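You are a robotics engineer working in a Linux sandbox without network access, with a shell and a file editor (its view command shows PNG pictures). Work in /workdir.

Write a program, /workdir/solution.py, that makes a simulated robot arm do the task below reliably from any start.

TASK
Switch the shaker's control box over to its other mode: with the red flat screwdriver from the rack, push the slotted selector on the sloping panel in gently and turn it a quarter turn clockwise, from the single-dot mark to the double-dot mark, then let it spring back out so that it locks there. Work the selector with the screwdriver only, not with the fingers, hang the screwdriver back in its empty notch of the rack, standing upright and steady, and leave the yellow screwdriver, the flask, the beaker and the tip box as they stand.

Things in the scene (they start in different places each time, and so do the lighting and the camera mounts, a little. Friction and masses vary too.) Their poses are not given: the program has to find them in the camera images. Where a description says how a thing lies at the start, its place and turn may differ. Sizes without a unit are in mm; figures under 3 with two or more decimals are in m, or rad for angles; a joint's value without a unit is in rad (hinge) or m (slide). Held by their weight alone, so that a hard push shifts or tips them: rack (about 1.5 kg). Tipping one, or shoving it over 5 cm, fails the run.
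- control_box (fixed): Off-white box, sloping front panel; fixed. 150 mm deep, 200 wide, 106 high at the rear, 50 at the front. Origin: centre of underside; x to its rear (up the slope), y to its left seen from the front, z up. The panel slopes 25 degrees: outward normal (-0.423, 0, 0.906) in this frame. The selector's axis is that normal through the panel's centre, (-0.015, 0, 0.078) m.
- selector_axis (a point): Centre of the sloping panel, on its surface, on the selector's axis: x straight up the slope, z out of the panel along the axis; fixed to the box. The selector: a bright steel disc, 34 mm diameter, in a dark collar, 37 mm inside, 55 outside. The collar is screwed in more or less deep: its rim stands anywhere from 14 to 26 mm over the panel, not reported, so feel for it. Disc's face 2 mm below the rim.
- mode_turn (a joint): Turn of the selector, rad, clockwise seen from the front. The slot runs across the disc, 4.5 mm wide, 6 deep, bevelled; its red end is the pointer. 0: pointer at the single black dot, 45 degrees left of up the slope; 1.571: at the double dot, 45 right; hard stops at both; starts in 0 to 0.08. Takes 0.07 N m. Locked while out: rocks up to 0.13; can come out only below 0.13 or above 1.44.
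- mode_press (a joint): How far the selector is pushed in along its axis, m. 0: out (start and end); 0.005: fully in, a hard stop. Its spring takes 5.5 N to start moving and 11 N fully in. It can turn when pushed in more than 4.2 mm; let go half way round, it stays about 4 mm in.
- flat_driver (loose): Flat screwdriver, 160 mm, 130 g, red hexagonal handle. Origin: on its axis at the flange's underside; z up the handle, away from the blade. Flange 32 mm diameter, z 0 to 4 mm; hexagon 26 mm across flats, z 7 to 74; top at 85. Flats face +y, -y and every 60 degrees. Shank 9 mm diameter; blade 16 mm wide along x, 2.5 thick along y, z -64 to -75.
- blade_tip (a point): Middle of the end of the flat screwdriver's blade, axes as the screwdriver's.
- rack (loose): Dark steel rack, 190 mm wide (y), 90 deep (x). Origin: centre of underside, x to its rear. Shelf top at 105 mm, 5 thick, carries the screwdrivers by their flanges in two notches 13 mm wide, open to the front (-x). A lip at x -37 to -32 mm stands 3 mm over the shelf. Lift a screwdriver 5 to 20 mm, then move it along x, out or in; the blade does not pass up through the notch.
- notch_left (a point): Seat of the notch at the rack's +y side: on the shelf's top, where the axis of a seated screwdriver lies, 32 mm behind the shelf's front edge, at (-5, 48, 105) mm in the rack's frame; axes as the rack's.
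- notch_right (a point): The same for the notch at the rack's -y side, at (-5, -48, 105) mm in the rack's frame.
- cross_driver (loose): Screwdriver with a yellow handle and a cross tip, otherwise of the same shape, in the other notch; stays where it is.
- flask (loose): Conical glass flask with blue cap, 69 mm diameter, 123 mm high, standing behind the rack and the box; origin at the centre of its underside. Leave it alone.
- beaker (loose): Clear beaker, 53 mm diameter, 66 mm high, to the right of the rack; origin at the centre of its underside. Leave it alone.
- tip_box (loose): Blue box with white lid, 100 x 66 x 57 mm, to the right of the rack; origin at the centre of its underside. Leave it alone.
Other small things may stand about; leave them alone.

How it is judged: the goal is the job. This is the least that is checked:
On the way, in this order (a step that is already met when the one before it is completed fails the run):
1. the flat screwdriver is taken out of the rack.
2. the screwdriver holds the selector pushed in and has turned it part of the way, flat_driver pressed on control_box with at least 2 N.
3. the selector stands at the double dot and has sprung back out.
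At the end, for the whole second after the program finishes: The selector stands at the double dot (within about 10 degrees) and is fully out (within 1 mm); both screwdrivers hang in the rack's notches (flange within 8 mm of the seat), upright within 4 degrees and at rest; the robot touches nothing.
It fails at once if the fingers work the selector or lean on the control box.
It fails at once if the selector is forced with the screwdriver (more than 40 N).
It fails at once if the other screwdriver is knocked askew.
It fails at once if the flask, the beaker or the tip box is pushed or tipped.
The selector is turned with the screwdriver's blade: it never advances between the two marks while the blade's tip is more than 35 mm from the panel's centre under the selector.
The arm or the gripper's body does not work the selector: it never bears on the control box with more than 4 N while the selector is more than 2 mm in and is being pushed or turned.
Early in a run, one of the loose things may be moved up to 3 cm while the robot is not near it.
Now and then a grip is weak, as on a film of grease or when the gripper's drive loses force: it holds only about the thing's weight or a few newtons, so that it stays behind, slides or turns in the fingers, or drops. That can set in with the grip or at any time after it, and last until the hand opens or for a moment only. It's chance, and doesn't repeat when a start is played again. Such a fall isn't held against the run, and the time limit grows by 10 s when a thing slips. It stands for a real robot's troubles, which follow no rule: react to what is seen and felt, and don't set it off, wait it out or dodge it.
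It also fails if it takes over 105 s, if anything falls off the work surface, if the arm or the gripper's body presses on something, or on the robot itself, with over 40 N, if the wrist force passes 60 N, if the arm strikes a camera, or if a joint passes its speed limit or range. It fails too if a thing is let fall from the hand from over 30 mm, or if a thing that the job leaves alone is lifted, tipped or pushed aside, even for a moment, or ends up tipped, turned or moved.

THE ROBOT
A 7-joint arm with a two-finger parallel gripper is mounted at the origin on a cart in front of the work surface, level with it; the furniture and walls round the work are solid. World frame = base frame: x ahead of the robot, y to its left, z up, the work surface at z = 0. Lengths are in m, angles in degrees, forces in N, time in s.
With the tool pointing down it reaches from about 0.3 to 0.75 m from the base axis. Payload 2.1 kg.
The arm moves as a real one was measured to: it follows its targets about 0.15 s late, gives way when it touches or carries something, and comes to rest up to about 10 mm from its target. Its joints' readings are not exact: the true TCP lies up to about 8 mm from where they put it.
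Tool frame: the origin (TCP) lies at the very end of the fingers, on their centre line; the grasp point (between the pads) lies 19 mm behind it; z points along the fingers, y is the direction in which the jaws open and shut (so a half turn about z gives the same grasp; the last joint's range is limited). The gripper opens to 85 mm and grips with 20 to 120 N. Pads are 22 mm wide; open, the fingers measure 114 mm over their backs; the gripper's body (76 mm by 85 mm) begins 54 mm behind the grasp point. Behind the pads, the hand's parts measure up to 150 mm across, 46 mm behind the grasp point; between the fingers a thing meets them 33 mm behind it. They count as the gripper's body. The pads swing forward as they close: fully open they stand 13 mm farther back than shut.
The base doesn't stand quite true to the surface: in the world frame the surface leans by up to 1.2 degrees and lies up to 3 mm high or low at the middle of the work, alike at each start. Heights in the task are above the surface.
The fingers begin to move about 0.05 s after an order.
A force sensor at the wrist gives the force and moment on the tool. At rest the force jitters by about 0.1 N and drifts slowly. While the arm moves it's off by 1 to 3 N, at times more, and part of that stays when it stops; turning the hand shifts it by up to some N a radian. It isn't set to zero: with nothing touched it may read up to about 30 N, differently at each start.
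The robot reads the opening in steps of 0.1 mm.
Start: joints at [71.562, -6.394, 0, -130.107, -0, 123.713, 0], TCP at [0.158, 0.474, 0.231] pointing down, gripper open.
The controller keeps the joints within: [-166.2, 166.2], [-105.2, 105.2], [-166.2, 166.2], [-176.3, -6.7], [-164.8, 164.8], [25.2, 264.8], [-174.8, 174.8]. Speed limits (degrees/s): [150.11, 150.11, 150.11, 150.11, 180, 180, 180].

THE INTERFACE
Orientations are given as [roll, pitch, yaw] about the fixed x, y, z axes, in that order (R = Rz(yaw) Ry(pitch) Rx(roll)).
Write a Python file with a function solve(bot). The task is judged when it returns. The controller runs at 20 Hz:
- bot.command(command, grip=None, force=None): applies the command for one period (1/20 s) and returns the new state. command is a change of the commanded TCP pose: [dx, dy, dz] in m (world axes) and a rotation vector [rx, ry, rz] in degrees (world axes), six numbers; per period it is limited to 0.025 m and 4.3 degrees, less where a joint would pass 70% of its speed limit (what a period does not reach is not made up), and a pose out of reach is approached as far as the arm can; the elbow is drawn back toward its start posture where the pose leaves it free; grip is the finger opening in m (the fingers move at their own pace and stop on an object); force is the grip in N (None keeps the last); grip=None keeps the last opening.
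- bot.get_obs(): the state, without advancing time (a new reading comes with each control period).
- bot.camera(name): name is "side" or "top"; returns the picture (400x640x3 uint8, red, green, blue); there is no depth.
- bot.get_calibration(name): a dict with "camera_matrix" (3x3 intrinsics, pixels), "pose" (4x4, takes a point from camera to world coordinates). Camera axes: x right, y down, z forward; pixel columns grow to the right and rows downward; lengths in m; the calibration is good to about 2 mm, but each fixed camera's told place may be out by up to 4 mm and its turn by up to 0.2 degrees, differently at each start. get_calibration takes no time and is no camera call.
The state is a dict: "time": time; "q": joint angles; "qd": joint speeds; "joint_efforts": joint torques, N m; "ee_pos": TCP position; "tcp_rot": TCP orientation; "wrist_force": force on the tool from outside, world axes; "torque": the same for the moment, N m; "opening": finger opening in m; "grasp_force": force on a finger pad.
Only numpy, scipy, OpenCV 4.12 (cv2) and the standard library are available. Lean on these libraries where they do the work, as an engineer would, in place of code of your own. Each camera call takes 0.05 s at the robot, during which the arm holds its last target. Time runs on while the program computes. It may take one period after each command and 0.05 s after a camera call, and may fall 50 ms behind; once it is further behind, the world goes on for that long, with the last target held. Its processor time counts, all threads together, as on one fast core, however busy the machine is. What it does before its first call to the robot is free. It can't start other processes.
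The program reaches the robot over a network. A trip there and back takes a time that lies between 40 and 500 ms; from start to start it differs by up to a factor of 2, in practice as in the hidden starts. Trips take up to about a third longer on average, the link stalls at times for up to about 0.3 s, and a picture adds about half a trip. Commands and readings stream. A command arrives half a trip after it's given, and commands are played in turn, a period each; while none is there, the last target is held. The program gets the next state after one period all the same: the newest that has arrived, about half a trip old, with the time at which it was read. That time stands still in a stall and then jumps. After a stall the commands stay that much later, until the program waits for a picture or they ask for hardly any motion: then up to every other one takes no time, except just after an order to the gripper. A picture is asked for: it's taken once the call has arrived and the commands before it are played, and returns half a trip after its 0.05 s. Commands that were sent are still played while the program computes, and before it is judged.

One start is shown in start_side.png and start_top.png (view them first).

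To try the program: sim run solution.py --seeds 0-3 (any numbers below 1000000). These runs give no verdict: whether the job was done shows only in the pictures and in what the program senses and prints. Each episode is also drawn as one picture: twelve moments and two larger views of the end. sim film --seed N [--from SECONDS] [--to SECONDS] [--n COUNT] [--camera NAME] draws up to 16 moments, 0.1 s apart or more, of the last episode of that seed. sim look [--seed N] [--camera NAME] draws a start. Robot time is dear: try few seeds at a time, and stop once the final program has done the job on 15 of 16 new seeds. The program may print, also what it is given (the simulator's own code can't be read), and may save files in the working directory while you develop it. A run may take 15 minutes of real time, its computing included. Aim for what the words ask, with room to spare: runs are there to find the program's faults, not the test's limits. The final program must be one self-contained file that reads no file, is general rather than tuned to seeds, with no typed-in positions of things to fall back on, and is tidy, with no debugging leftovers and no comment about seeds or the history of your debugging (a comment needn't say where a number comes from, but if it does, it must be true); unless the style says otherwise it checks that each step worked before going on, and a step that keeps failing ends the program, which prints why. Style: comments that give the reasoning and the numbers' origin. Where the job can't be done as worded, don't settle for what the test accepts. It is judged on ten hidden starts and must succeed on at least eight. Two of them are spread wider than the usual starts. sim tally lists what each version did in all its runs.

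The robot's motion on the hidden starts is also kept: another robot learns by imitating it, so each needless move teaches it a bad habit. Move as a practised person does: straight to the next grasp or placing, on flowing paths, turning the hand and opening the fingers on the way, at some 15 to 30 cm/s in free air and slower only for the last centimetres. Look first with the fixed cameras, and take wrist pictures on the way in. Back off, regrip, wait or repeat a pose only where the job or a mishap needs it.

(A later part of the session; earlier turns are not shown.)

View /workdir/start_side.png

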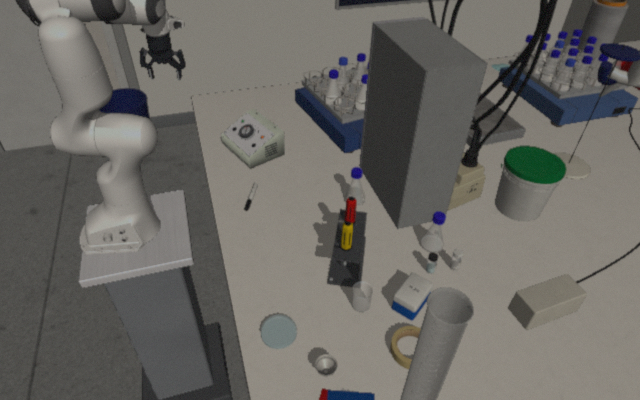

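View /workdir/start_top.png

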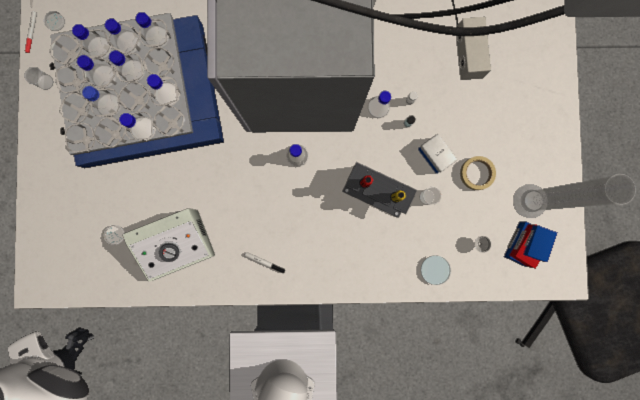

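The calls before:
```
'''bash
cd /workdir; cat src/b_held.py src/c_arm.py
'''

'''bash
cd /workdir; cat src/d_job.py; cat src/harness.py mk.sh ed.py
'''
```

```text


# ---------------------------------------------------------------- the screwdriver in the hand

def steel_model(origin, rot):
    """Layers: shank with blade, flange, handle. The taper was measured in pictures."""
    blade = np.vstack([brick([-0.008, 0.008], [-0.00125, 0.00125], [-0.075, -0.066]), ring(0.003, -0.056, 8)])
    layers = [[blade, prism(0.004, -0.06, 0, 8)], [prism(0.016, 0, 0.004)], [prism(0.015, 0.007, 0.074, 6)]]
    return place(layers, rot, origin)


def hand_model(picture, pos, rot):
    """What may hide the handle, drawn a little too large: the nearer finger, and the palm."""
    near = np.sign(rot.inv().apply(picture.eye - pos)[1])
    finger = np.vstack([brick([-0.016, 0.016], [0.013 * near, 0.024 * near], [-0.005]),
                        brick([-0.024, 0.024], [0.013 * near, 0.055 * near], [0.04, 0.08])])
    return place([[finger, prism(0.047, 0.065, 0.12), ring(0.02, 0.036)]], rot, pos)[0]


def handle_end(picture, origin, rot):
    """Pixel at which the driver's origin shows, judged by the red handle's lower end; None if unseen."""
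    patch = Patch(picture, handle_model(picture, origin, rot), 16)
    red = (picture.red[patch.window] > 18) & patch.mask
    count, labels, stats, _ = cv2.connectedComponentsWithStats(red.astype(np.uint8))
    if count < 2 or stats[1:, 4].max() < 25:
        return None
    seen = np.argwhere(labels == 1 + np.argmax(stats[1:, 4]))[:, ::-1]
    drawn = np.argwhere(patch.mask)[patch.cover(handle_model(picture, origin, rot))[:, 0] < 0.5][:, ::-1]
    down = picture.project(origin + rot.apply(TIP)) - picture.project(origin)
    down /= np.linalg.norm(down)
    ends = [pixels[pixels @ down > (pixels @ down).max() - 4].mean(axis=0) for pixels in (seen, drawn)]
    return picture.project(origin) + ends[0] - ends[1]


def find_held(pictures, origin, rot):
    """Rough origin of the held screwdriver, good to 3 mm or so; None if the hand is empty."""
    pixels = [handle_end(picture, origin, rot) for picture in pictures]
    if all(uv is None for uv in pixels):
        return None

    def residual(point):
        errors = [picture.project(point) - uv for picture, uv in zip(pictures, pixels) if uv is not None]
        return np.r_[np.ravel(errors), (point - origin) / 0.02]

    return least_squares(residual, origin).x


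def line_score(picture, background, origin, axes):
    """How well a screwdriver along each of the axes shows: 1 for its handle and 1 for its shank."""
    # The shank is a thin dark line that was not there before; the arm's shadow is broad.
    thin = cv2.morphologyEx(picture.grey / background.grey, cv2.MORPH_BLACKHAT, np.ones((7, 7), np.uint8))
    score = 0
    for image, heights in (thin / 0.3, np.linspace(-0.07, -0.03, 9)), (picture.red / 30, np.linspace(0.01, 0.07, 9)):
        score += np.minimum(picture.sample(image, origin + axes[:, None] * heights[:, None]), 1).mean(axis=1)
    return score


def find_tilt(pictures, backgrounds, hand_rot, origin, before, moved):
    """Rough swing of the screwdriver between the pads, which is about the hand's y axis.

    moved, how far its origin has gone along the hand's x axis, tells where to search.
    """
    likely = before - np.arctan(beyond(moved, 0.006) / (GRASP_Z + PADS[2]))
    tilts = np.r_[before, likely + np.arange(-20, 21, 2) * DEG]
    axes = hand_rot.apply(np.c_[np.sin(tilts), 0 * tilts, np.cos(tilts)])
    score = sum(line_score(picture, background, origin, axes) for picture, background in zip(pictures, backgrounds))
    return before if score[0] > score.max() - 0.7 else tilts[score > score.max() - 0.15].mean()


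def find_fallen(top, background):
    """Origin and axis of the red screwdriver lying on the surface."""
    new = cv2.morphologyEx(np.uint8((top.red > 22) & (background.red < 22)), cv2.MORPH_CLOSE, np.ones((3, 3), np.uint8))
    count, labels, stats, _ = cv2.connectedComponentsWithStats(new)
    if count < 2 or stats[1:, 4].max() < 100:
        raise Failed("the screwdriver has fallen out of sight")
    pixels = np.argwhere(labels == 1 + np.argmax(stats[1:, 4]))[:, ::-1]
    points = np.array([top.at_height(pixel, 0.015) for pixel in pixels])  # it rests on its 32 mm flange
    middle = points.mean(axis=0)
    axis = np.linalg.svd(points - middle, full_matrices=False)[2][0]
    if np.ptp(points @ axis) < 0.068:  # the red is 78 mm long
        raise Failed("the screwdriver has fallen where it cannot be picked up")
    axis = max(axis, -axis, key=lambda a: line_score(top, background, middle - 0.043 * a, a[None])[0])
    return middle - 0.043 * axis, axis


def fit_held(pictures, backgrounds, hand_rot, origin, tilt, spins):
    """Origin and tilt of the held screwdriver, near the given ones, and the spin that fits best.

    The grey steel is drawn over the first pictures of the scene; the red needs no background.
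    """
    def pose(p):
        return p[:3], hand_rot * Rotation.from_rotvec([p[3], p[4], 0]) * turn_z(p[5])

    def cut(p, margin, gap):
        o, r = pose(p)
        hand_pos = o + r.apply(GRASP_Z * Z + PADS) - hand_rot.apply(PADS)
        views = []
        for picture, background in zip(pictures, backgrounds):
            hidden = hand_model(picture, hand_pos, hand_rot)
            red = Patch(picture, handle_model(picture, o, r), margin, hidden)
            grey = Patch(picture, steel_model(o, r)[:2], margin + gap, hidden)
            # The arm casts new shadows. They are read beside the screwdriver and continued under it.
            light = (picture.grey / background.grey)[grey.window]
            unknown = grey.outline(steel_model(o, r) + [[prism(0.008, -0.075, -0.064) @ r.as_matrix().T + o]], gap)
            light = cv2.inpaint(np.uint8(np.clip(light * 128, 0, 255)), unknown.astype(np.uint8), 2, cv2.INPAINT_NS) / 128
            views.append((picture, red, grey, (light * background.grey[grey.window])[grey.mask]))
        return views

    def residual(p):
        o, r = pose(p)
        steel = steel_model(o, r)
        parts = [(p[:5] - start[:5]) / np.repeat([0.0001, 0.04 * DEG], [3, 2])]  # stays put where nothing shows
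        for picture, red, grey, behind in views:
            parts.append(misfit(red.cover(handle_model(picture, o, r))[:, 1:3], red.read(picture.red)))
            shares = grey.cover(steel)
            parts.append(misfit(shares[:, 1:], grey.read(picture.grey) - shares[:, 0] * behind))
        return np.concatenate(parts)

    steps = [0.0007] * 3 + [0.5 * DEG] * 2
    start = np.r_[origin, 0, tilt, spins[0]]
    p = start.copy()
    views = cut(p, 3, 3)
    p[:5], _ = fit(lambda q: residual(np.r_[q, p[5]]), p[:5], steps)
    views = cut(p, 2, 2)
    results = [fit(lambda q: residual(np.r_[q, spin]), p[:5], steps, 3) for spin in spins]
    best = int(np.argmin([cost for _, cost in results]))
    print('   spin costs', np.round([c-results[best][1] for _,c in results]), round(results[best][1])) #DBG
    return results[best][0][:3], results[best][0][3:], spins[best]


# ---------------------------------------------------------------- the arm

class Arm:
    """Smooth motion of the hand, whose frame is the tool's turned over: z points up the arm."""

    FLIP = Rotation.from_rotvec(np.pi * X)
    SENSOR = np.array([0, 0, 0.18])  # the force sensor's place, from moments and forces in a press
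    TURN_RADIUS = 0.22  # m of path that a radian counts for: 0.3 m/s stays under 4.3 degrees a period
    ACCELERATION = 0.6  # m/s2

    def __init__(self, bot):
        self.bot = bot
        self.states = [bot.get_obs()]
        self.goal, self.goal_rot = self.pos, self.rot
        self.speed = 0.0
        self.zero = np.zeros(6)

    @property
    def state(self):
        return self.states[-1]

    @property
    def pos(self):
        return self.state["ee_pos"]

    @property
    def rot(self):
        return Rotation.from_euler("xyz", self.state["tcp_rot"], degrees=True) * self.FLIP

    def at(self, point):
        """Where a point of the hand's frame is, by the joints' readings."""
        return self.pos + self.rot.apply(point)

    def load(self, count=2):
        """Force and moment on the tool since the last tare, averaged over count readings."""
        return np.mean([np.r_[s["wrist_force"], s["torque"]] for s in self.states[-count:]], axis=0) - self.zero

    def side_force(self, point):
        """Force across the hand, acting at that point; the moment shows it with less drift."""
        lever = self.rot.apply(point - self.SENSOR)
        return np.cross(self.load()[3:], lever) / (lever @ lever)

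    def tare(self, count=3):
        self.zero = self.zero + self.load(count)

    def step(self, pos=None, rot=None, **grip):
        pos = self.goal if pos is None else pos
        rot = self.goal_rot if rot is None else rot
        change = np.r_[pos - self.goal, (rot * self.goal_rot.inv()).as_rotvec(degrees=True)]
        self.speed = np.linalg.norm(change[:3]) / TICK
        self.goal, self.goal_rot = pos, rot
        self.states.append(self.bot.command(change, **grip))

    def path(self, points, speeds, rot=None, turning=(0, 1), end_speed=0.0):
        """Poses, a period apart, on a curve that rounds off the corners at the given points.

        speeds holds the speed limit towards each point; the hand turns to rot over the part of
        the curve that turning names.
        """
        corners = np.vstack([self.goal, points])
        degree = min(2, len(points))
        knots = np.r_[[0] * degree, np.linspace(0, 1, len(corners) - degree + 1), [1] * degree]
        u = np.linspace(0, 1, 200)
        curve = BSpline(knots, corners, degree)(u)
        limit = BSpline(knots, np.r_[speeds[0], speeds], degree)(u)
        lean, twist = self.split_turn(self.goal_rot if rot is None else rot, corners[-1])
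        share = np.clip((u - turning[0]) / (turning[1] - turning[0]), 0, 1)
        share = share ** 2 * (3 - 2 * share)
        turned = share * np.hypot(np.linalg.norm(lean), twist) * self.TURN_RADIUS
        steps = np.linalg.norm(np.diff(np.c_[curve, turned], axis=0), axis=1) + 1e-9
        along = np.r_[0, np.cumsum(steps)]
        limit[0], limit[-1] = min(limit[0], self.speed), end_speed
        speed = np.sqrt((limit ** 2 + 2 * self.ACCELERATION * np.abs(along[:, None] - along)).min(axis=1))
        times = np.r_[0, np.cumsum(2 * steps / (speed[1:] + speed[:-1]))]
        ticks = np.linspace(0, times[-1], max(2, round(times[-1] / TICK) + 1))[1:]
        table = np.column_stack([np.interp(ticks, times, column) for column in np.c_[curve, share].T])
        share = table[:, 3:]
        return zip(table[:, :3], self.goal_rot * Rotation.from_rotvec(share * lean) * turn_z(share * twist))

    def split_turn(self, rot, pos):
        """The turn to a pose, as a lean of the hand's axis and a twist about it.

        The twist goes the way round that keeps the last joint inside its range.
        """
        change = self.goal_rot.inv() * rot
        quaternion = change.as_quat()
        twist = 2 * np.arctan2(quaternion[2], quaternion[3])
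        lean = (change * turn_z(-twist)).as_rotvec()
        last_joint = self.state["q"][6] * DEG + np.arctan2(pos[1], pos[0]) - np.arctan2(self.goal[1], self.goal[0])
        return lean, last_joint - wrap(last_joint - twist, 2 * np.pi)

    def move(self, points, speeds, stop=lambda: False, grip=None, **options):
        """Follow a path; returns False if stop() cut it short."""
        for pos, rot in self.path(points, speeds, **options):
            self.step(pos, rot, grip=grip)
            if stop():
                return False
        return True

    def approach(self, focus, target, direction, speed, end_speed, **options):
        """From rest, bring a point of the hand to a target, arriving along the given direction.

        The move is measured from the readings, not from the last goal: that takes out the error
        that friction has left, which stays much the same while the hand keeps its direction.
        """
        gap = target - self.at(focus)
        along = (gap @ direction) * direction
        points = [self.goal + gap - part * along for part in (0.75, 0.3, 0)]
        return self.move(points, [speed, speed, max(speed / 2, end_speed)], end_speed=end_speed, **options)

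    def feel(self, velocity, until, seconds, turn=None, **grip):
        """Move by feel, at velocity(), until until() holds; returns False if the time runs out."""
        for _ in range(round(seconds / TICK)):
            if until():
                return True
            pos, rot = self.goal + velocity() * TICK, self.goal_rot
            self.step(*(turn(pos) if turn else (pos, rot)), **grip)
            # While the link stalls nothing is felt, so the hand waits.
            for _ in range(8):
                if self.state["time"] - self.states[-3]["time"] > 0.02:
                    break
                self.step()
        return until()

    def measured_speed(self):
        then, now = self.states[-4], self.state
        return np.linalg.norm(now["ee_pos"] - then["ee_pos"]) / max(now["time"] - then["time"], 0.01)

    def look(self, *names, rest=0):
        """Pictures, after rest periods for the lagging arm to come to a stand."""
        for _ in range(rest):
            self.step()
        pictures = [Picture(self.bot, name) for name in names]
        self.states += [self.bot.get_obs()]
        self.speed = 0.0
        return pictures


class Line:
    """A straight line on which a point of the hand is to stay during a slow move.

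    Joint friction leaves the hand some 5 mm off its target, to a side that depends on how it
    came. Only the error across the line is steered out: that keeps the joints running one way,
    and a joint that reverses sticks for several mm.
    """

    # How much of a command, sent 1, 2, ... periods ago, cannot show in the readings yet:
    # all of it for a trip over the link, then less and less as the arm's lag of 0.15 s passes.
    PENDING = np.minimum(1, np.exp((4 - np.arange(14)) / 3))

    def __init__(self, arm, focus, point, direction):
        self.arm, self.focus, self.point, self.direction = arm, focus, point, direction
        self.sent = np.zeros((len(self.PENDING), 3))

    def across(self, vector):
        return vector - (vector @ self.direction) * self.direction

    def offset(self):
        return self.across(self.arm.at(self.focus) - self.point)

    def progress(self):
        """How far the focus is past the line's point."""
        return (self.arm.at(self.focus) - self.point) @ self.direction

    def steer(self, top_speed=0.015):
        """Velocity back to the line. At speed the error is only lag, and is left alone."""
        error = -self.offset() - self.PENDING @ self.sent * TICK
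        velocity = 4 * error * np.clip((0.055 - self.arm.measured_speed()) / 0.02, 0, 1)
        velocity -= beyond(velocity, top_speed)
        self.sent = np.vstack([velocity, self.sent[:-1]])
        return velocity

    def give(self):
        """Velocity that yields to a sideways push; a higher gain rings with the link's delay."""
        return 0.0018 * beyond(self.across(self.arm.side_force(self.focus)), 0.3)

    def follow(self):
        """Steer along a line that itself yields, so that the shank finds its way past an edge."""
        self.point = self.point + 1.5 * self.give() * TICK
        return self.steer()


def beyond(value, band):
    """The part of a number or a vector that exceeds a dead band."""
    return value * max(0.0, 1 - band / (np.linalg.norm(value) + 1e-12))
```

```text


# ---------------------------------------------------------------- the job

GRASP_Z = 0.043  # finger ends over the flange: pads on the flats, handle's top 10 mm short of the palm
HOVER_Z = HANDLE_TOP + 0.04  # from here the fingers hide neither the handle nor each other's way down
OPEN = 0.064  # 17 mm to spare on each side of the handle
GRIP_FORCE = 80
TCP = np.zeros(3)
PADS = np.array([0, 0, 0.017])  # middle of the pads' hold on the handle, in the hand's frame
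SHANK = -GRASP_Z * Z  # where the shank meets the shelf, in the hand's frame
UP = np.array([0, 0.021, 1])  # the surface's normal: screwdrivers taken from the rack lean 1.2 degrees to +y
STANDOFF = 0.075  # tip over the panel for a look: both cameras then see it clear of the collar


class Dropped(Exception):
    """The screwdriver is no longer in the hand."""


class Held:
    """Where the blade is, from the joints' readings and the looks at the selector.

    The tip lies at pos + rot * tip + bias: tip is fixed in the hand, and bias (the joints' error
    against the cameras) is fixed in the room. A Kalman filter tells them apart as the hand turns.
    """

    def __init__(self, tilt):
        self.tilt, self.spin = np.array([0, tilt]), None
        self.slide = 0.0
        self.tip, self.bias = SHANK + TIP, np.zeros(3)
        self.covariance = np.diag([0.005, 0.0007, 0.003, 0.005, 0.005, 0.005]) ** 2

    @property
    def rot(self):
        """The screwdriver's frame in the hand's."""
        return Rotation.from_rotvec(np.r_[self.tilt, 0]) * turn_z(self.spin or 0)

    def see(self, arm, pictures, backgrounds):
        """Take in a look; returns whether the screwdriver has shifted since the last one."""
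        first = self.spin is None
        rot = arm.rot * self.rot
        expected = arm.at(self.tip) + self.bias - rot.apply(TIP)
        origin = find_held(pictures, expected, rot)
        if origin is None:
            raise Dropped
        # The pads lie on two flats, so the blade points one of three ways.
        spins = np.array([0, 60, 120]) * DEG if first else [self.spin]
        tilt = find_tilt(pictures, backgrounds, arm.rot, origin, self.tilt[1], (origin - expected) @ arm.rot.apply(X))
        self.dbg = tilt #DBG
        origin, tilt, self.spin = fit_held(pictures, backgrounds, arm.rot, origin, tilt, spins)
        tip = origin + (arm.rot * Rotation.from_rotvec(np.r_[tilt, 0])).apply(TIP)
        slide = arm.rot.inv().apply(origin - arm.pos) - PADS
        slide = slide @ Rotation.from_rotvec(np.r_[tilt, 0]).apply(Z) + GRASP_Z + PADS[2]
        shifted = not first and (abs(tilt[1] - self.tilt[1]) > 4 * DEG or abs(slide - self.slide) > 0.005)
        print('  look tilt', tilt/DEG, 'spin', self.spin/DEG, 'slide %.1f'%(slide*1e3), 'scan', round(self.dbg/DEG,1), 'shifted', shifted, end=' ') #DBG
        if first or shifted:
            self.tilt, self.slide = tilt, slide
            self.tip = PADS + self.rot.apply(SHANK + TIP - PADS + beyond(slide, 0.005) * Z)
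            self.covariance[:3] = self.covariance[:, :3] = 0
            self.covariance[:3, :3] = np.diag([0.005, 0.0007, 0.003]) ** 2
        sensitivity = np.hstack([arm.rot.as_matrix(), np.eye(3)])
        self.covariance += 0.0007 ** 2 * np.diag([0, 0, 0, 1, 1, 1])
        spread = sensitivity @ self.covariance @ sensitivity.T + 0.0005 ** 2 * np.eye(3)
        gain = self.covariance @ sensitivity.T @ np.linalg.inv(spread)
        change = gain @ (tip - arm.at(self.tip) - self.bias)
        print('innov', arm.rot.inv().apply(tip - arm.at(self.tip) - self.bias)*1e3, end=' ') #DBG
        self.tip, self.bias = self.tip + change[:3], self.bias + change[3:]
        self.covariance -= gain @ sensitivity @ self.covariance
        print('tip', self.tip*1e3, 'bias', self.bias*1e3) #DBG
        return shifted

    @property
    def usable(self):
        """Whether it still lies well enough in the fingers to push and turn with."""
        return abs(self.tilt[1]) < 7 * DEG and -0.012 < self.slide < 0.02


class Job:
    def __init__(self, bot):
        self.arm = Arm(bot)
        self.backgrounds = self.arm.look("top", "side")
        self.rack = Rack(*self.backgrounds)
        self.selector = Selector(*self.backgrounds)
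        self.start, self.start_rot = self.arm.pos, self.arm.rot
        self.switched = False
        print('rack', self.rack.seat*1e3, np.arctan2(*self.rack.inward[1::-1])//DEG, 'left' if self.rack.seat[1]>self.rack.other[1] else 'right', 'box', self.selector.centre*1e3, self.selector.yaw//DEG, 'rim %.1f turn %.2f'%(self.selector.rim*1e3, self.selector.turn)) #DBG

    def run(self):
        self.reach()
        for _ in range(4):
            try:
                self.pick()
                if not self.switched:
                    self.carry()
                    self.switch()
                    self.bring_back()
                self.hang()
                self.let_go(rise=self.switched)
            except Dropped:
                print("The screwdriver slipped out of the hand.")
                self.recover()
            if self.switched and self.rack.seated:
                print('DONE') #DBG
                return
        raise Failed("the screwdriver does not sit in its notch" if self.switched else "the selector does not reach the double dot")

    def look(self, where, *names, rest=0):
        pictures = self.arm.look(*names, rest=rest)
        for picture in pictures:
            picture.shift = where.shifts[picture.name]
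        return pictures

    def check_held(self):
        if self.arm.state["opening"] < 0.015:
            raise Dropped
        return False

    # ---- taking the screwdriver

    def grasp_rotation(self):
        """Pads on the pair of flats that lets the side camera see between the fingers."""
        sight = self.rack.handle - self.backgrounds[1].eye
        view = np.arctan2(sight[1], sight[0])
        return turn_z(view + wrap(self.rack.hexagon - view, 60 * DEG))

    def reach(self):
        """Go over the handle, and see that it is still where it was."""
        arm, rack = self.arm, self.rack
        hover = rack.seat + HOVER_Z * Z
        middle = (arm.goal + hover) / 2 * [1.15, 1.15, 0] + 0.29 * Z  # bowed away from the base
        arm.move([middle, hover + 0.05 * Z, hover], [0.3, 0.3, 0.15], rot=self.grasp_rotation(), turning=(0, 0.8), grip=OPEN)
        side, = self.look(rack, "side", rest=4)
        seen = rack.handle, rack.hexagon
        moved = rack.find_again(side)
        if moved is None:
            raise Failed("cannot see the red screwdriver in the rack")
        print('moved %.1f'%(moved*1e3), 'hex change %.1f'%(wrap(rack.hexagon-seen[1],60*DEG)/DEG)) #DBG
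        if moved > 0.004:
            rack.shift_with_handle(side)
            print('NEW rack', self.rack.seat*1e3, np.arctan2(*self.rack.inward[1::-1])//DEG) #DBG
        else:
            rack.handle, rack.hexagon = seen  # two cameras are better than one

    def pick(self):
        for attempt in range(4):
            if self.grasp() and self.lift():
                self.held = Held(self.grasp_tilt)
                self.shank = SHANK
                return
            self.let_go(rise=attempt == 1)
        raise Failed("the screwdriver stays behind in the rack")

    def grasp(self):
        """Close on the flats; returns whether the opening shows that the pads lie on them."""
        arm, rack = self.arm, self.rack
        rot = self.grasp_rotation()
        rot = arm.goal_rot * turn_z(wrap(heading(rot) - heading(arm.goal_rot), 60 * DEG))
        arm.tare(1)
        if not arm.approach(TCP, rack.handle + GRASP_Z * Z, -Z, 0.16, 0, rot=rot, turning=(0, 0.6), stop=lambda: arm.load()[2] > 10):
            arm.move([arm.goal + 0.06 * Z], [0.2])
            return False
        # Close lightly at first and yield, so that the handle is not dragged off its seat.
        for opening in np.linspace(OPEN, 0.034, 6)[1:]:
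            arm.step(grip=opening, force=20)
        arm.tare(1)
        line = Line(arm, SHANK, arm.at(SHANK), Z)
        arm.feel(line.give, lambda: arm.states[-3]["grasp_force"] > 10 or arm.state["opening"] < 0.02, 0.8, grip=0)
        opening = arm.state["opening"]
        print('closed', opening, arm.load(), (arm.pos-rack.handle-GRASP_Z*Z)*1e3) #DBG
        if not 0.023 < opening < 0.0272:  # 26 mm on the flats; 27.2 is 5 degrees off them
            return False
        arm.feel(line.give, lambda: False, 0.15, force=GRIP_FORCE)
        self.hang_rot = arm.goal_rot
        self.grasp_tilt = arm.rot.inv().apply(UP)[0]
        self.seat_by_joints = arm.at(SHANK) + rack.seat - rack.handle
        return True

    def lift(self):
        """Raise the flange over the lip; returns whether the side camera saw the handle come along."""
        arm = self.arm
        # The joints reverse here and lose 6 mm of the rise; that also presses the shank to the
        # notch's end, so the lift leans outward.
        start, rack = arm.goal, self.rack
        arm.move([start + 0.019 * Z - 0.006 * rack.inward], [0.08])
        side, = self.look(rack, "side", rest=4)
        expected = rack.seat + arm.at(SHANK) - self.seat_by_joints
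        hidden = hand_model(side, expected + GRASP_Z * Z, arm.rot)[:1]
        if np.linalg.norm(rack.other - side.eye) < np.linalg.norm(rack.seat - side.eye):
            hidden.append(prism(0.017, 0, HANDLE_TOP) + rack.other)
        halfway = np.r_[expected[:2], (expected[2] + rack.seat[2]) / 2]
        seen, _ = fit_handle(side, side.red, halfway, hidden=hidden)
        # Split what is seen into a rise and a shift square to the line of sight.
        sight = seen - side.eye
        square = np.cross(sight, Z) / np.linalg.norm(sight[:2])
        shift, rise, _ = np.linalg.solve(np.c_[square, Z, sight], seen - expected)
        print('lift', (expected-rack.seat)*1e3, 'shift %.1f rise %.1f'%(shift*1e3,rise*1e3), arm.load(1), arm.state['opening'], 'gf %.0f'%arm.state['grasp_force']) #DBG
        if rise > -0.009 and arm.state["grasp_force"] > 0.75 * GRIP_FORCE:
            self.seat_by_joints = self.seat_by_joints - shift * square  # closing may have drawn it off its seat
            return True
        arm.move([start], [0.05])
        return False

    def open_hand(self):
        for opening in np.linspace(0.03, OPEN, 7):  # not in one jerk, which could rock the handle
            self.arm.step(grip=opening, force=20)

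    def let_go(self, rise):
        """Open, perhaps rise off the handle, and see how it stands."""
        arm = self.arm
        self.open_hand()
        if rise:
            arm.move([np.r_[arm.goal[:2], self.rack.seat[2] + HOVER_Z + 0.005]], [0.2])
        side, = self.look(self.rack, "side", rest=3)
        if self.rack.find_again(side) is None:
            raise Dropped
        print('let go', (self.rack.handle-self.rack.seat)*1e3) #DBG

    def arc(self, front, over):
        """Corners of the way between the rack's front and a place over the selector.

        The blade passes over the shelf and the box, and over the yellow handle only if that
        stands in the way.
        """
        run, other = (over - front)[:2], (self.rack.other - front)[:2]
        miss = np.linalg.norm(other - run * np.clip(other @ run / (run @ run), 0, 1))
        height = 0.365 if miss < 0.075 else 0.3
        axis = self.selector.axis
        return [np.r_[front[:2], height], over + axis * max(0.04, (height - 0.02 - over[2]) / axis[2])]

    def carry(self):
        arm, selector, out = self.arm, self.selector, -self.rack.inward
        # At this turn of the hand neither its fingers nor its camera hide the handle.
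        rot = selector.rot * turn_z(105 * DEG)
        over = selector.centre + selector.axis * (STANDOFF + GRASP_Z - TIP[2])
        front = arm.goal + 0.055 * out
        points = [arm.goal + 0.03 * out, front, *self.arc(front, over), over]
        arm.move(points, [0.07, 0.12, 0.3, 0.3, 0.15], rot=rot, turning=(0.5, 0.92), stop=self.check_held)

    # ---- working the selector

    def survey(self):
        self.check_held()
        pictures = self.look(self.selector, "top", "side", rest=6)
        self.top = pictures[0]
        return self.held.see(self.arm, pictures, self.backgrounds)

    def switch(self):
        """Work the selector while this grip serves."""
        self.survey()
        for _ in range(3):
            if not self.held.usable or not self.aim():
                return
            if self.insert():
                self.press()
                self.turn()
            sprang = self.withdraw()
            shifted = self.survey()
            self.selector.turn = self.selector.read_turn(self.top)
            print('turn now %.3f'%self.selector.turn, 'sprang', sprang) #DBG
            self.switched = self.selector.turn > 1.47
            if self.switched or shifted:
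                return

    def blade_turn(self, rot):
        """The turn of the selector at which its slot would be in line with the blade, modulo pi."""
        return 45 * DEG - heading(self.selector.rot.inv() * rot * self.held.rot)

    def aim(self):
        """Bring the blade in line with the slot; returns whether the grip still serves."""
        arm, selector = self.arm, self.selector
        swing = wrap(selector.turn - self.blade_turn(arm.rot), np.pi)  # clockwise, as the last joint counts
        if arm.state["q"][6] + swing / DEG < -165:
            swing += np.pi
        elif arm.state["q"][6] + swing / DEG > 60:  # the quarter turn is still to come
            swing -= np.pi
        print('swing %.1f q7 %.0f'%(swing/DEG, arm.state['q'][6])) #DBG
        if abs(swing) > 15 * DEG:
            # The tip is not on the hand's axis, so it takes a second look after turning.
            arm.move([arm.goal], [0.29], rot=Rotation.from_rotvec(-swing * selector.axis) * arm.goal_rot)
            self.survey()
        return self.held.usable

    def push(self):
        return self.arm.load()[:3] @ self.selector.axis

    def depth(self):
        """How far the tip is below the disc's face, less what the push has sunk the disc."""
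        return self.line.progress() - np.clip((self.push() - 5.5) / 1100, 0, 0.005)

    def lean(self, force):
        """Velocity along the axis towards a given push; the arm yields about 1 mm per N."""
        return self.line.direction * np.clip(0.0022 * (force - self.push()), -0.015, 0.01)

    def insert(self):
        """Set the blade into the slot; returns whether it is in."""
        arm, selector, held = self.arm, self.selector, self.held
        self.line = line = Line(arm, held.tip, selector.face - held.bias, -selector.axis)
        swing = wrap(selector.turn - self.blade_turn(arm.rot), np.pi)
        rot = Rotation.from_rotvec(-swing * selector.axis) * arm.goal_rot
        arm.approach(held.tip, line.point + 0.012 * selector.axis, line.direction, 0.12, 0.02, rot=rot)

        def close_in():
            # The further off the line, the slower, so that the steering is done before the touch.
            return line.steer() + line.direction * np.interp(np.linalg.norm(line.offset()), [0.001, 0.003], [0.016, 0.006])

        arm.feel(close_in, lambda: line.progress() > -0.007, 2)
        arm.tare()
        if not arm.feel(close_in, lambda: self.push() > 2 or line.progress() > 0.035, 6) or self.push() < 2:
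            return False
        self.slot = slot = selector.rot * turn_z(45 * DEG - selector.turn)
        print('touch depth %.1f'%(self.depth()*1e3), slot.inv().apply(line.offset())*1e3, 'push %.1f'%self.push()) #DBG
        return self.find_slot(slot.apply(Y))

    def find_slot(self, across):
        """If the blade stands on the face, slide it to and fro across the slot until it drops in."""
        arm, line = self.arm, self.line
        landing = self.depth()

        def dropped():
            return self.depth() > min(landing + 0.0035, 0.0035)

        if arm.feel(lambda: line.steer() + self.lean(3.5), dropped, 0.4):
            return True
        centre, walls = line.point, []

        def sweep():
            # Stiff joints do not let the blade fall: where the push fades, stop and follow it down.
            return line.steer(0.007 if self.push() > 1.5 else 0) + self.lean(4)

        for reach in np.copysign(1, -line.offset() @ across) * np.array([0.0035, -0.0035, 0.007, -0.007]):
            line.point = centre + reach * across

            def blocked():
                return -np.sign(reach) * arm.side_force(line.focus) @ across > 3.5

            arm.feel(sweep, lambda: dropped() or blocked() or abs(line.offset() @ across) < 0.001, 4)
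            print('  sweep', reach, 'depth %.1f'%(self.depth()*1e3), self.slot.inv().apply(line.offset()+line.point-centre)*1e3, self.slot.inv().apply(arm.side_force(line.focus)), self.push()) #DBG
            walls.append(blocked())
            if dropped() or walls[-2:] == [True, True]:  # a wall on either side: it was in all along
                return True
        return False

    def press(self):
        arm, line = self.arm, self.line
        # 11 N takes the selector to its stop; what is still on its way adds about 3 N.
        arm.feel(lambda: line.give() + 0.011 * line.direction, lambda: self.push() > 9.5, 5)
        print('pressed %.1f depth %.1f'%(self.push(), line.progress()*1e3), self.slot.inv().apply(line.offset())*1e3, arm.side_force(line.focus)) #DBG

    def about_tip(self, pos, angle):
        """The hand's pose turned clockwise about the blade."""
        arm = self.arm
        rot = Rotation.from_rotvec(-angle * self.selector.axis) * arm.goal_rot
        return pos + arm.goal_rot.apply(self.held.tip) - rot.apply(self.held.tip), rot

    def turn(self):
        arm, line = self.arm, self.line
        start = self.selector.turn + wrap(self.blade_turn(arm.rot) - self.selector.turn, np.pi)
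        left = 90 * DEG + PLAY - start
        rate, torques = 0.0, []

        def twist(pos):
            nonlocal left, rate
            rate = min(45 * DEG, rate + 60 * DEG * TICK, np.sqrt((8 * DEG) ** 2 + 120 * DEG * max(left - 2 * DEG, 0)))
            left -= rate * TICK
            torques.append(arm.load()[3:] @ arm.rot.apply(Z))
            return self.about_tip(pos, rate * TICK)

        def at_stop():
            rise = torques[-1] - np.median(torques[-12:]) if torques else 0
            return left <= 0 or rise > (0.08 if left < 7 * DEG else 0.3)

        arm.feel(lambda: line.give() + self.lean(14), at_stop, 6, turn=twist)
        arm.feel(lambda: line.give() + self.lean(14), lambda: False, 0.15)
        print('turned left %.1f'%(left/DEG), 'depth %.1f'%(line.progress()*1e3), 'push %.1f'%self.push(), np.round(torques[::4],2)) #DBG

    def withdraw(self):
        """Let the selector come out; returns whether its spring was felt to follow the blade."""
        arm, line, axis = self.arm, self.line, self.selector.axis
        bottom, followed = line.progress(), [0.0]

        def ease():
            if self.push() > 4:
                followed.append(bottom - line.progress())
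            return line.give() + 0.025 * axis

        # Turning back by half the play frees the blade without taking the selector along.
        arm.feel(ease, lambda: False, 0.3, turn=lambda pos: self.about_tip(pos, -PLAY / 2 / 6))
        arm.feel(ease, lambda: line.progress() < max(bottom - 0.007, 0.002), 2.5)
        print('followed %.1f'%(max(followed)*1e3)) #DBG
        over = self.selector.centre + STANDOFF * axis - self.held.bias - arm.goal_rot.apply(self.held.tip)
        arm.move([arm.goal + 0.015 * axis, over], [0.1, 0.15])
        return max(followed) > 0.003

    # ---- hanging it back

    def follow_rack(self, top):
        seat = self.rack.seat
        top.shift = self.rack.shifts["top"]
        self.rack.shift_with_yellow(top)
        if self.rack.seat is not seat: print('RACK MOVED', (self.rack.seat-seat)*1e3) #DBG
        self.seat_by_joints = self.seat_by_joints + self.rack.seat - seat

    def bring_back(self):
        """Carry the screwdriver, upright, to just in front of its notch."""
        arm, held, rack = self.arm, self.held, self.rack
        self.follow_rack(self.top)
        inward = rack.inward
        # Tilts read up to 2 degrees off, and slides hold the joints' error; more than that is a slip.
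        tilt = held.tilt[1] - self.grasp_tilt
        swing = Rotation.from_rotvec((tilt if abs(tilt) > 3 * DEG else 0) * Y)
        self.shank = PADS + swing.apply(SHANK - PADS + beyond(held.slide - 0.004, 0.004) * Z)
        rot = self.hang_rot * swing.inv()
        end = self.seat_by_joints + 0.017 * Z - 0.046 * inward - rot.apply(self.shank)
        front = end - 0.02 * inward
        points = [*self.arc(front, arm.goal)[::-1], front, end]
        arm.move(points, [0.3, 0.3, 0.2, 0.04], rot=rot, turning=(0, 0.65), end_speed=0.015, stop=self.check_held)

    def hang(self):
        if not self.enter_notch():
            raise Failed("the shank does not go into its notch")
        arm = self.arm
        line = Line(arm, self.shank, self.line.point * [1, 1, 0] + self.seat_by_joints * Z, -Z)

        def lower():
            return line.follow() - np.interp(line.progress(), [-0.014, -0.008], [0.035, 0.015]) * Z

        arm.feel(lower, lambda: arm.load()[2] > 2 or line.progress() > 0.02, 4)
        print('down', line.progress()*1e3, line.offset()*1e3, arm.load()) #DBG

    def enter_notch(self):
        """Slide the shank in, gently: 5 N against the shelf can tip the rack."""
        arm, inward = self.arm, self.rack.inward
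        sideways = np.cross(Z, inward)
        target = self.seat_by_joints - 0.0015 * inward
        arm.feel(lambda: 0.008 * inward, lambda: arm.measured_speed() < 0.03, 0.8)
        height = np.clip(arm.at(self.shank)[2] - target[2], 0.012, 0.02)
        arm.tare()
        for shift in np.array([0, 1, -1, 2, -2]) * 0.005:
            self.line = line = Line(arm, self.shank, target + height * Z + shift * sideways, inward)

            def slide():
                # Slow at the mouth, 36 mm before the seat, and slower still while off the line.
                speed = np.interp(line.progress(), [-0.036, -0.03, -0.016, -0.006], [0.014, 0.035, 0.035, 0.012])
                aligned = np.interp(abs(line.offset() @ sideways), [0.001, 0.003], [1, 0.15])
                return line.follow() + speed * aligned * inward

            def blocked():
                return arm.side_force(self.shank) @ inward < -1.8

            arm.feel(slide, lambda: blocked() or line.progress() > -0.006, 8)
            print('in', shift, 'h %.1f'%(height*1e3), 'prog %.1f'%(line.progress()*1e3), line.offset()*1e3, (line.point-target)@sideways*1e3, arm.side_force(self.shank)) #DBG
            if line.progress() > -0.01:
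                return True
            arm.move([arm.goal - 0.016 * inward], [0.08])
            arm.feel(lambda: 0 * Z, lambda: False, 0.4)
            self.check_held()
        return False

    # ---- after a drop

    def recover(self):
        """Get the screwdriver to stand in its notch again, with the open hand above it."""
        arm, rack = self.arm, self.rack
        for _ in range(2):
            self.open_hand()
            # From where it started, the arm hides nothing from the cameras.
            arm.move([arm.goal * [1, 1, 0] + 0.36 * Z, [0.36, 0.25, 0.36], self.start + 0.05 * Z], [0.2, 0.3, 0.3], rot=self.start_rot, turning=(0.3, 1))
            top, side = self.look(rack, "top", "side", rest=4)
            self.follow_rack(top)
            try:
                if not any(np.linalg.norm(p - rack.seat) < 0.02 for p in handle_blobs(top, top.red)):
                    self.fetch(*find_fallen(top, self.backgrounds[0]))
                    self.stand_up()
                break
            except Dropped:
                continue
        else:
            raise Failed("the fallen screwdriver cannot be held")
        hover = rack.seat + HOVER_Z * Z
        arm.move([arm.goal * [1, 1, 0] + 0.3 * Z, hover + 0.06 * Z, hover], [0.2, 0.3, 0.15], rot=self.hang_rot, turning=(0.2, 0.9))
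        side, = self.look(rack, "side", rest=4)
        if rack.find_again(side) is None:
            raise Failed("the screwdriver did not stay in the rack")
        print('recovered', (self.rack.handle-self.rack.seat)*1e3) #DBG

    def fetch(self, origin, axis):
        """Pick the screwdriver up from the surface.

        Lying and hanging are a quarter turn apart. The hand shares that out: it leans 30 degrees
        towards the handle's end here, and 60 at the rack.
        """
        arm = self.arm
        print('fallen at', origin*1e3, axis) #DBG
        grasp = origin + 0.045 * axis
        yaw = np.arctan2(-axis[1], -axis[0])  # the hand's camera over the blade, where there is room,
        rot = Rotation.from_euler("ZY", [yaw, -30 * DEG])
        if abs(wrap(yaw - np.arctan2(grasp[1], grasp[0]), 2 * np.pi)) > 145 * DEG:  # unless the last joint ends
            rot = rot * turn_z(np.pi)
        above = grasp + 0.05 * Z
        arm.move([above + 0.25 * Z, above + 0.1 * Z, above], [0.3, 0.25, 0.1], rot=rot, turning=(0, 0.6), grip=0.055)
        line = Line(arm, 0.008 * Z, grasp, -Z)
        arm.feel(lambda: 0 * Z, lambda: arm.measured_speed() < 0.02, 1)
        arm.tare()
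        arm.feel(lambda: line.steer() - 0.025 * Z, lambda: arm.load()[2] > 3 or line.progress() > 0.02, 5)
        print('table', line.progress()*1e3, line.offset()*1e3, arm.load(), arm.state['q']) #DBG
        if line.progress() < -0.015:
            raise Failed("something is in the way of the fallen screwdriver")
        # The finger ends are on the surface; they swing 4 mm forward as they close.
        floor = arm.pos[2]
        arm.feel(lambda: 0.03 * Z, lambda: arm.pos[2] > floor + 0.0005, 1)
        arm.feel(lambda: 0 * Z, lambda: arm.states[-4]["grasp_force"] > 30, 1.2, grip=0, force=GRIP_FORCE)
        print('fetched', arm.state['opening'], (arm.pos[2]-floor)*1e3, arm.load()) #DBG
        self.check_held()
        origin = np.r_[origin[:2], floor + 0.006]
        self.shank = arm.rot.inv().apply(origin - arm.pos) * [1, 0, 1]
        self.held_axis = arm.rot.inv().apply(axis) * [1, 0, 1]

    def stand_up(self):
        """Hang the fetched screwdriver up, the hand leaning away from the yellow one."""
        arm, rack = self.arm, self.rack
        away = turn_z(100 * DEG if rack.seat[1] > rack.other[1] else -115 * DEG).apply(X)
        rot = Rotation.align_vectors([Z, away], [self.held_axis, Z], weights=[np.inf, 1])[0]
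        end = self.seat_by_joints + 0.02 * Z - 0.06 * rack.inward - rot.apply(self.shank)
        front = end - 0.015 * rack.inward
        points = [arm.goal + 0.1 * Z, np.r_[arm.goal[:2], 0.36], np.r_[front[:2], 0.36], front + 0.1 * Z, front, end]
        arm.move(points, [0.15, 0.25, 0.25, 0.2, 0.1, 0.04], rot=rot, turning=(0.2, 0.6), stop=self.check_held)
        # The joints' error is another in this posture, so the top camera shows the way to the notch.
        top, = self.look(rack, "top", rest=6)
        expected = rack.seat + arm.at(self.shank) - self.seat_by_joints
        places = [p for p in handle_blobs(top, top.red, expected[2]) if np.linalg.norm(p - expected) < 0.03]
        if places:
            self.seat_by_joints = self.seat_by_joints + expected - fit_handle(top, top.red, places[0])[0]
        print('stand up', [(fit_handle(top, top.red, p)[0]-expected)*1e3 for p in places], arm.state['q'], (arm.rot*rot.inv()).magnitude()/DEG) #DBG
        self.hang()
        self.open_hand()
        arm.move([arm.goal + arm.goal_rot.apply(0.06 * Z)], [0.15])


PLAY = 11.5 * DEG


def solve(bot):
    try:
        Job(bot).run()
    except Failed as reason:
        print("Stopped:", reason)


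# ======== development harness
import pickle as _pk, sys as _sys, time as _time, traceback as _tb, os as _os
class _Bot:
    def __init__(s,b): s.b=b; s.log=[]; s.pics=[]; s.cal={}; s.notes=[]
    def _ctx(s):
        f=_sys._getframe(2); names=[]; arm=None
        while f:
            n=f.f_code.co_name; me=f.f_locals.get('self')
            if isinstance(me,Arm): arm=me
            elif not isinstance(me,(_Bot,Picture)) and n not in ('look','twist','survey'): names.append(n)
            f=f.f_back
        return names[0],arm
    def command(s,c,**k):
        tag,arm=s._ctx(); k=_inject(s,tag,k); o=s.b.command(c,**k)
        s.log.append(dict(o,tag=tag,goal=arm.goal,grot=arm.goal_rot.as_quat(),zero=arm.zero)); return o
    def get_obs(s): return s.b.get_obs()
    def camera(s,n):
        im=s.b.camera(n); s.pics.append(dict(name=n,im=im,obs=s.b.get_obs(),tag=s._ctx()[0])); return im
    def get_calibration(s,n): s.cal[n]=s.b.get_calibration(n); return s.cal[n]
def _inject(s,tag,k): return k
np.set_printoptions(precision=2,suppress=True,linewidth=200)
_solve=solve
def solve(bot):
    b=_Bot(bot)
    try: _solve(b)
    except Exception: print(_tb.format_exc())
    finally:
        gf=np.array([(l['time'],l['grasp_force']) for l in b.log if l['tag'] not in ('reach','grasp','let_go')]); w=gf[gf[:,1]<65]
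        if len(w)>2: print('WEAK from %.1f to %.1f min %.1f median %.1f'%(w[0,0],w[-1,0],w[:,1].min(),np.median(w[:,1])))
        q=np.array([l['q'] for l in b.log]); print('qmin',q.min(0).round(),'qmax',q.max(0).round())
        key='%d'%(b.cal['top']['pose'][0,3]*1e5); print('key',key)
        _pk.dump(dict(log=b.log,pics=b.pics,cal=b.cal),open('data/%s_%s.pkl'%(_RUN,key),'wb'))
#!/bin/bash
# mk.sh RUN files... -> run.py
r=$1; shift; (cat "$@"; echo "_RUN='$r'"; cat src/harness.py; [ -n "$INJ" ] && cat $INJ) > run.py; true
def sub(f,*pairs):
    s=open('src/'+f).read()
    for a,b in zip(pairs[::2],pairs[1::2]):
        assert s.count(a)==1,(f,s.count(a),a); s=s.replace(a,b)
    open('src/'+f,'w').write(s)
def between(f,a,b,new):
    s=open('src/'+f).read(); i=s.index(a); j=s.index(b,i) if b else len(s)
    open('src/'+f,'w').write(s[:i]+new+s[j:])
```

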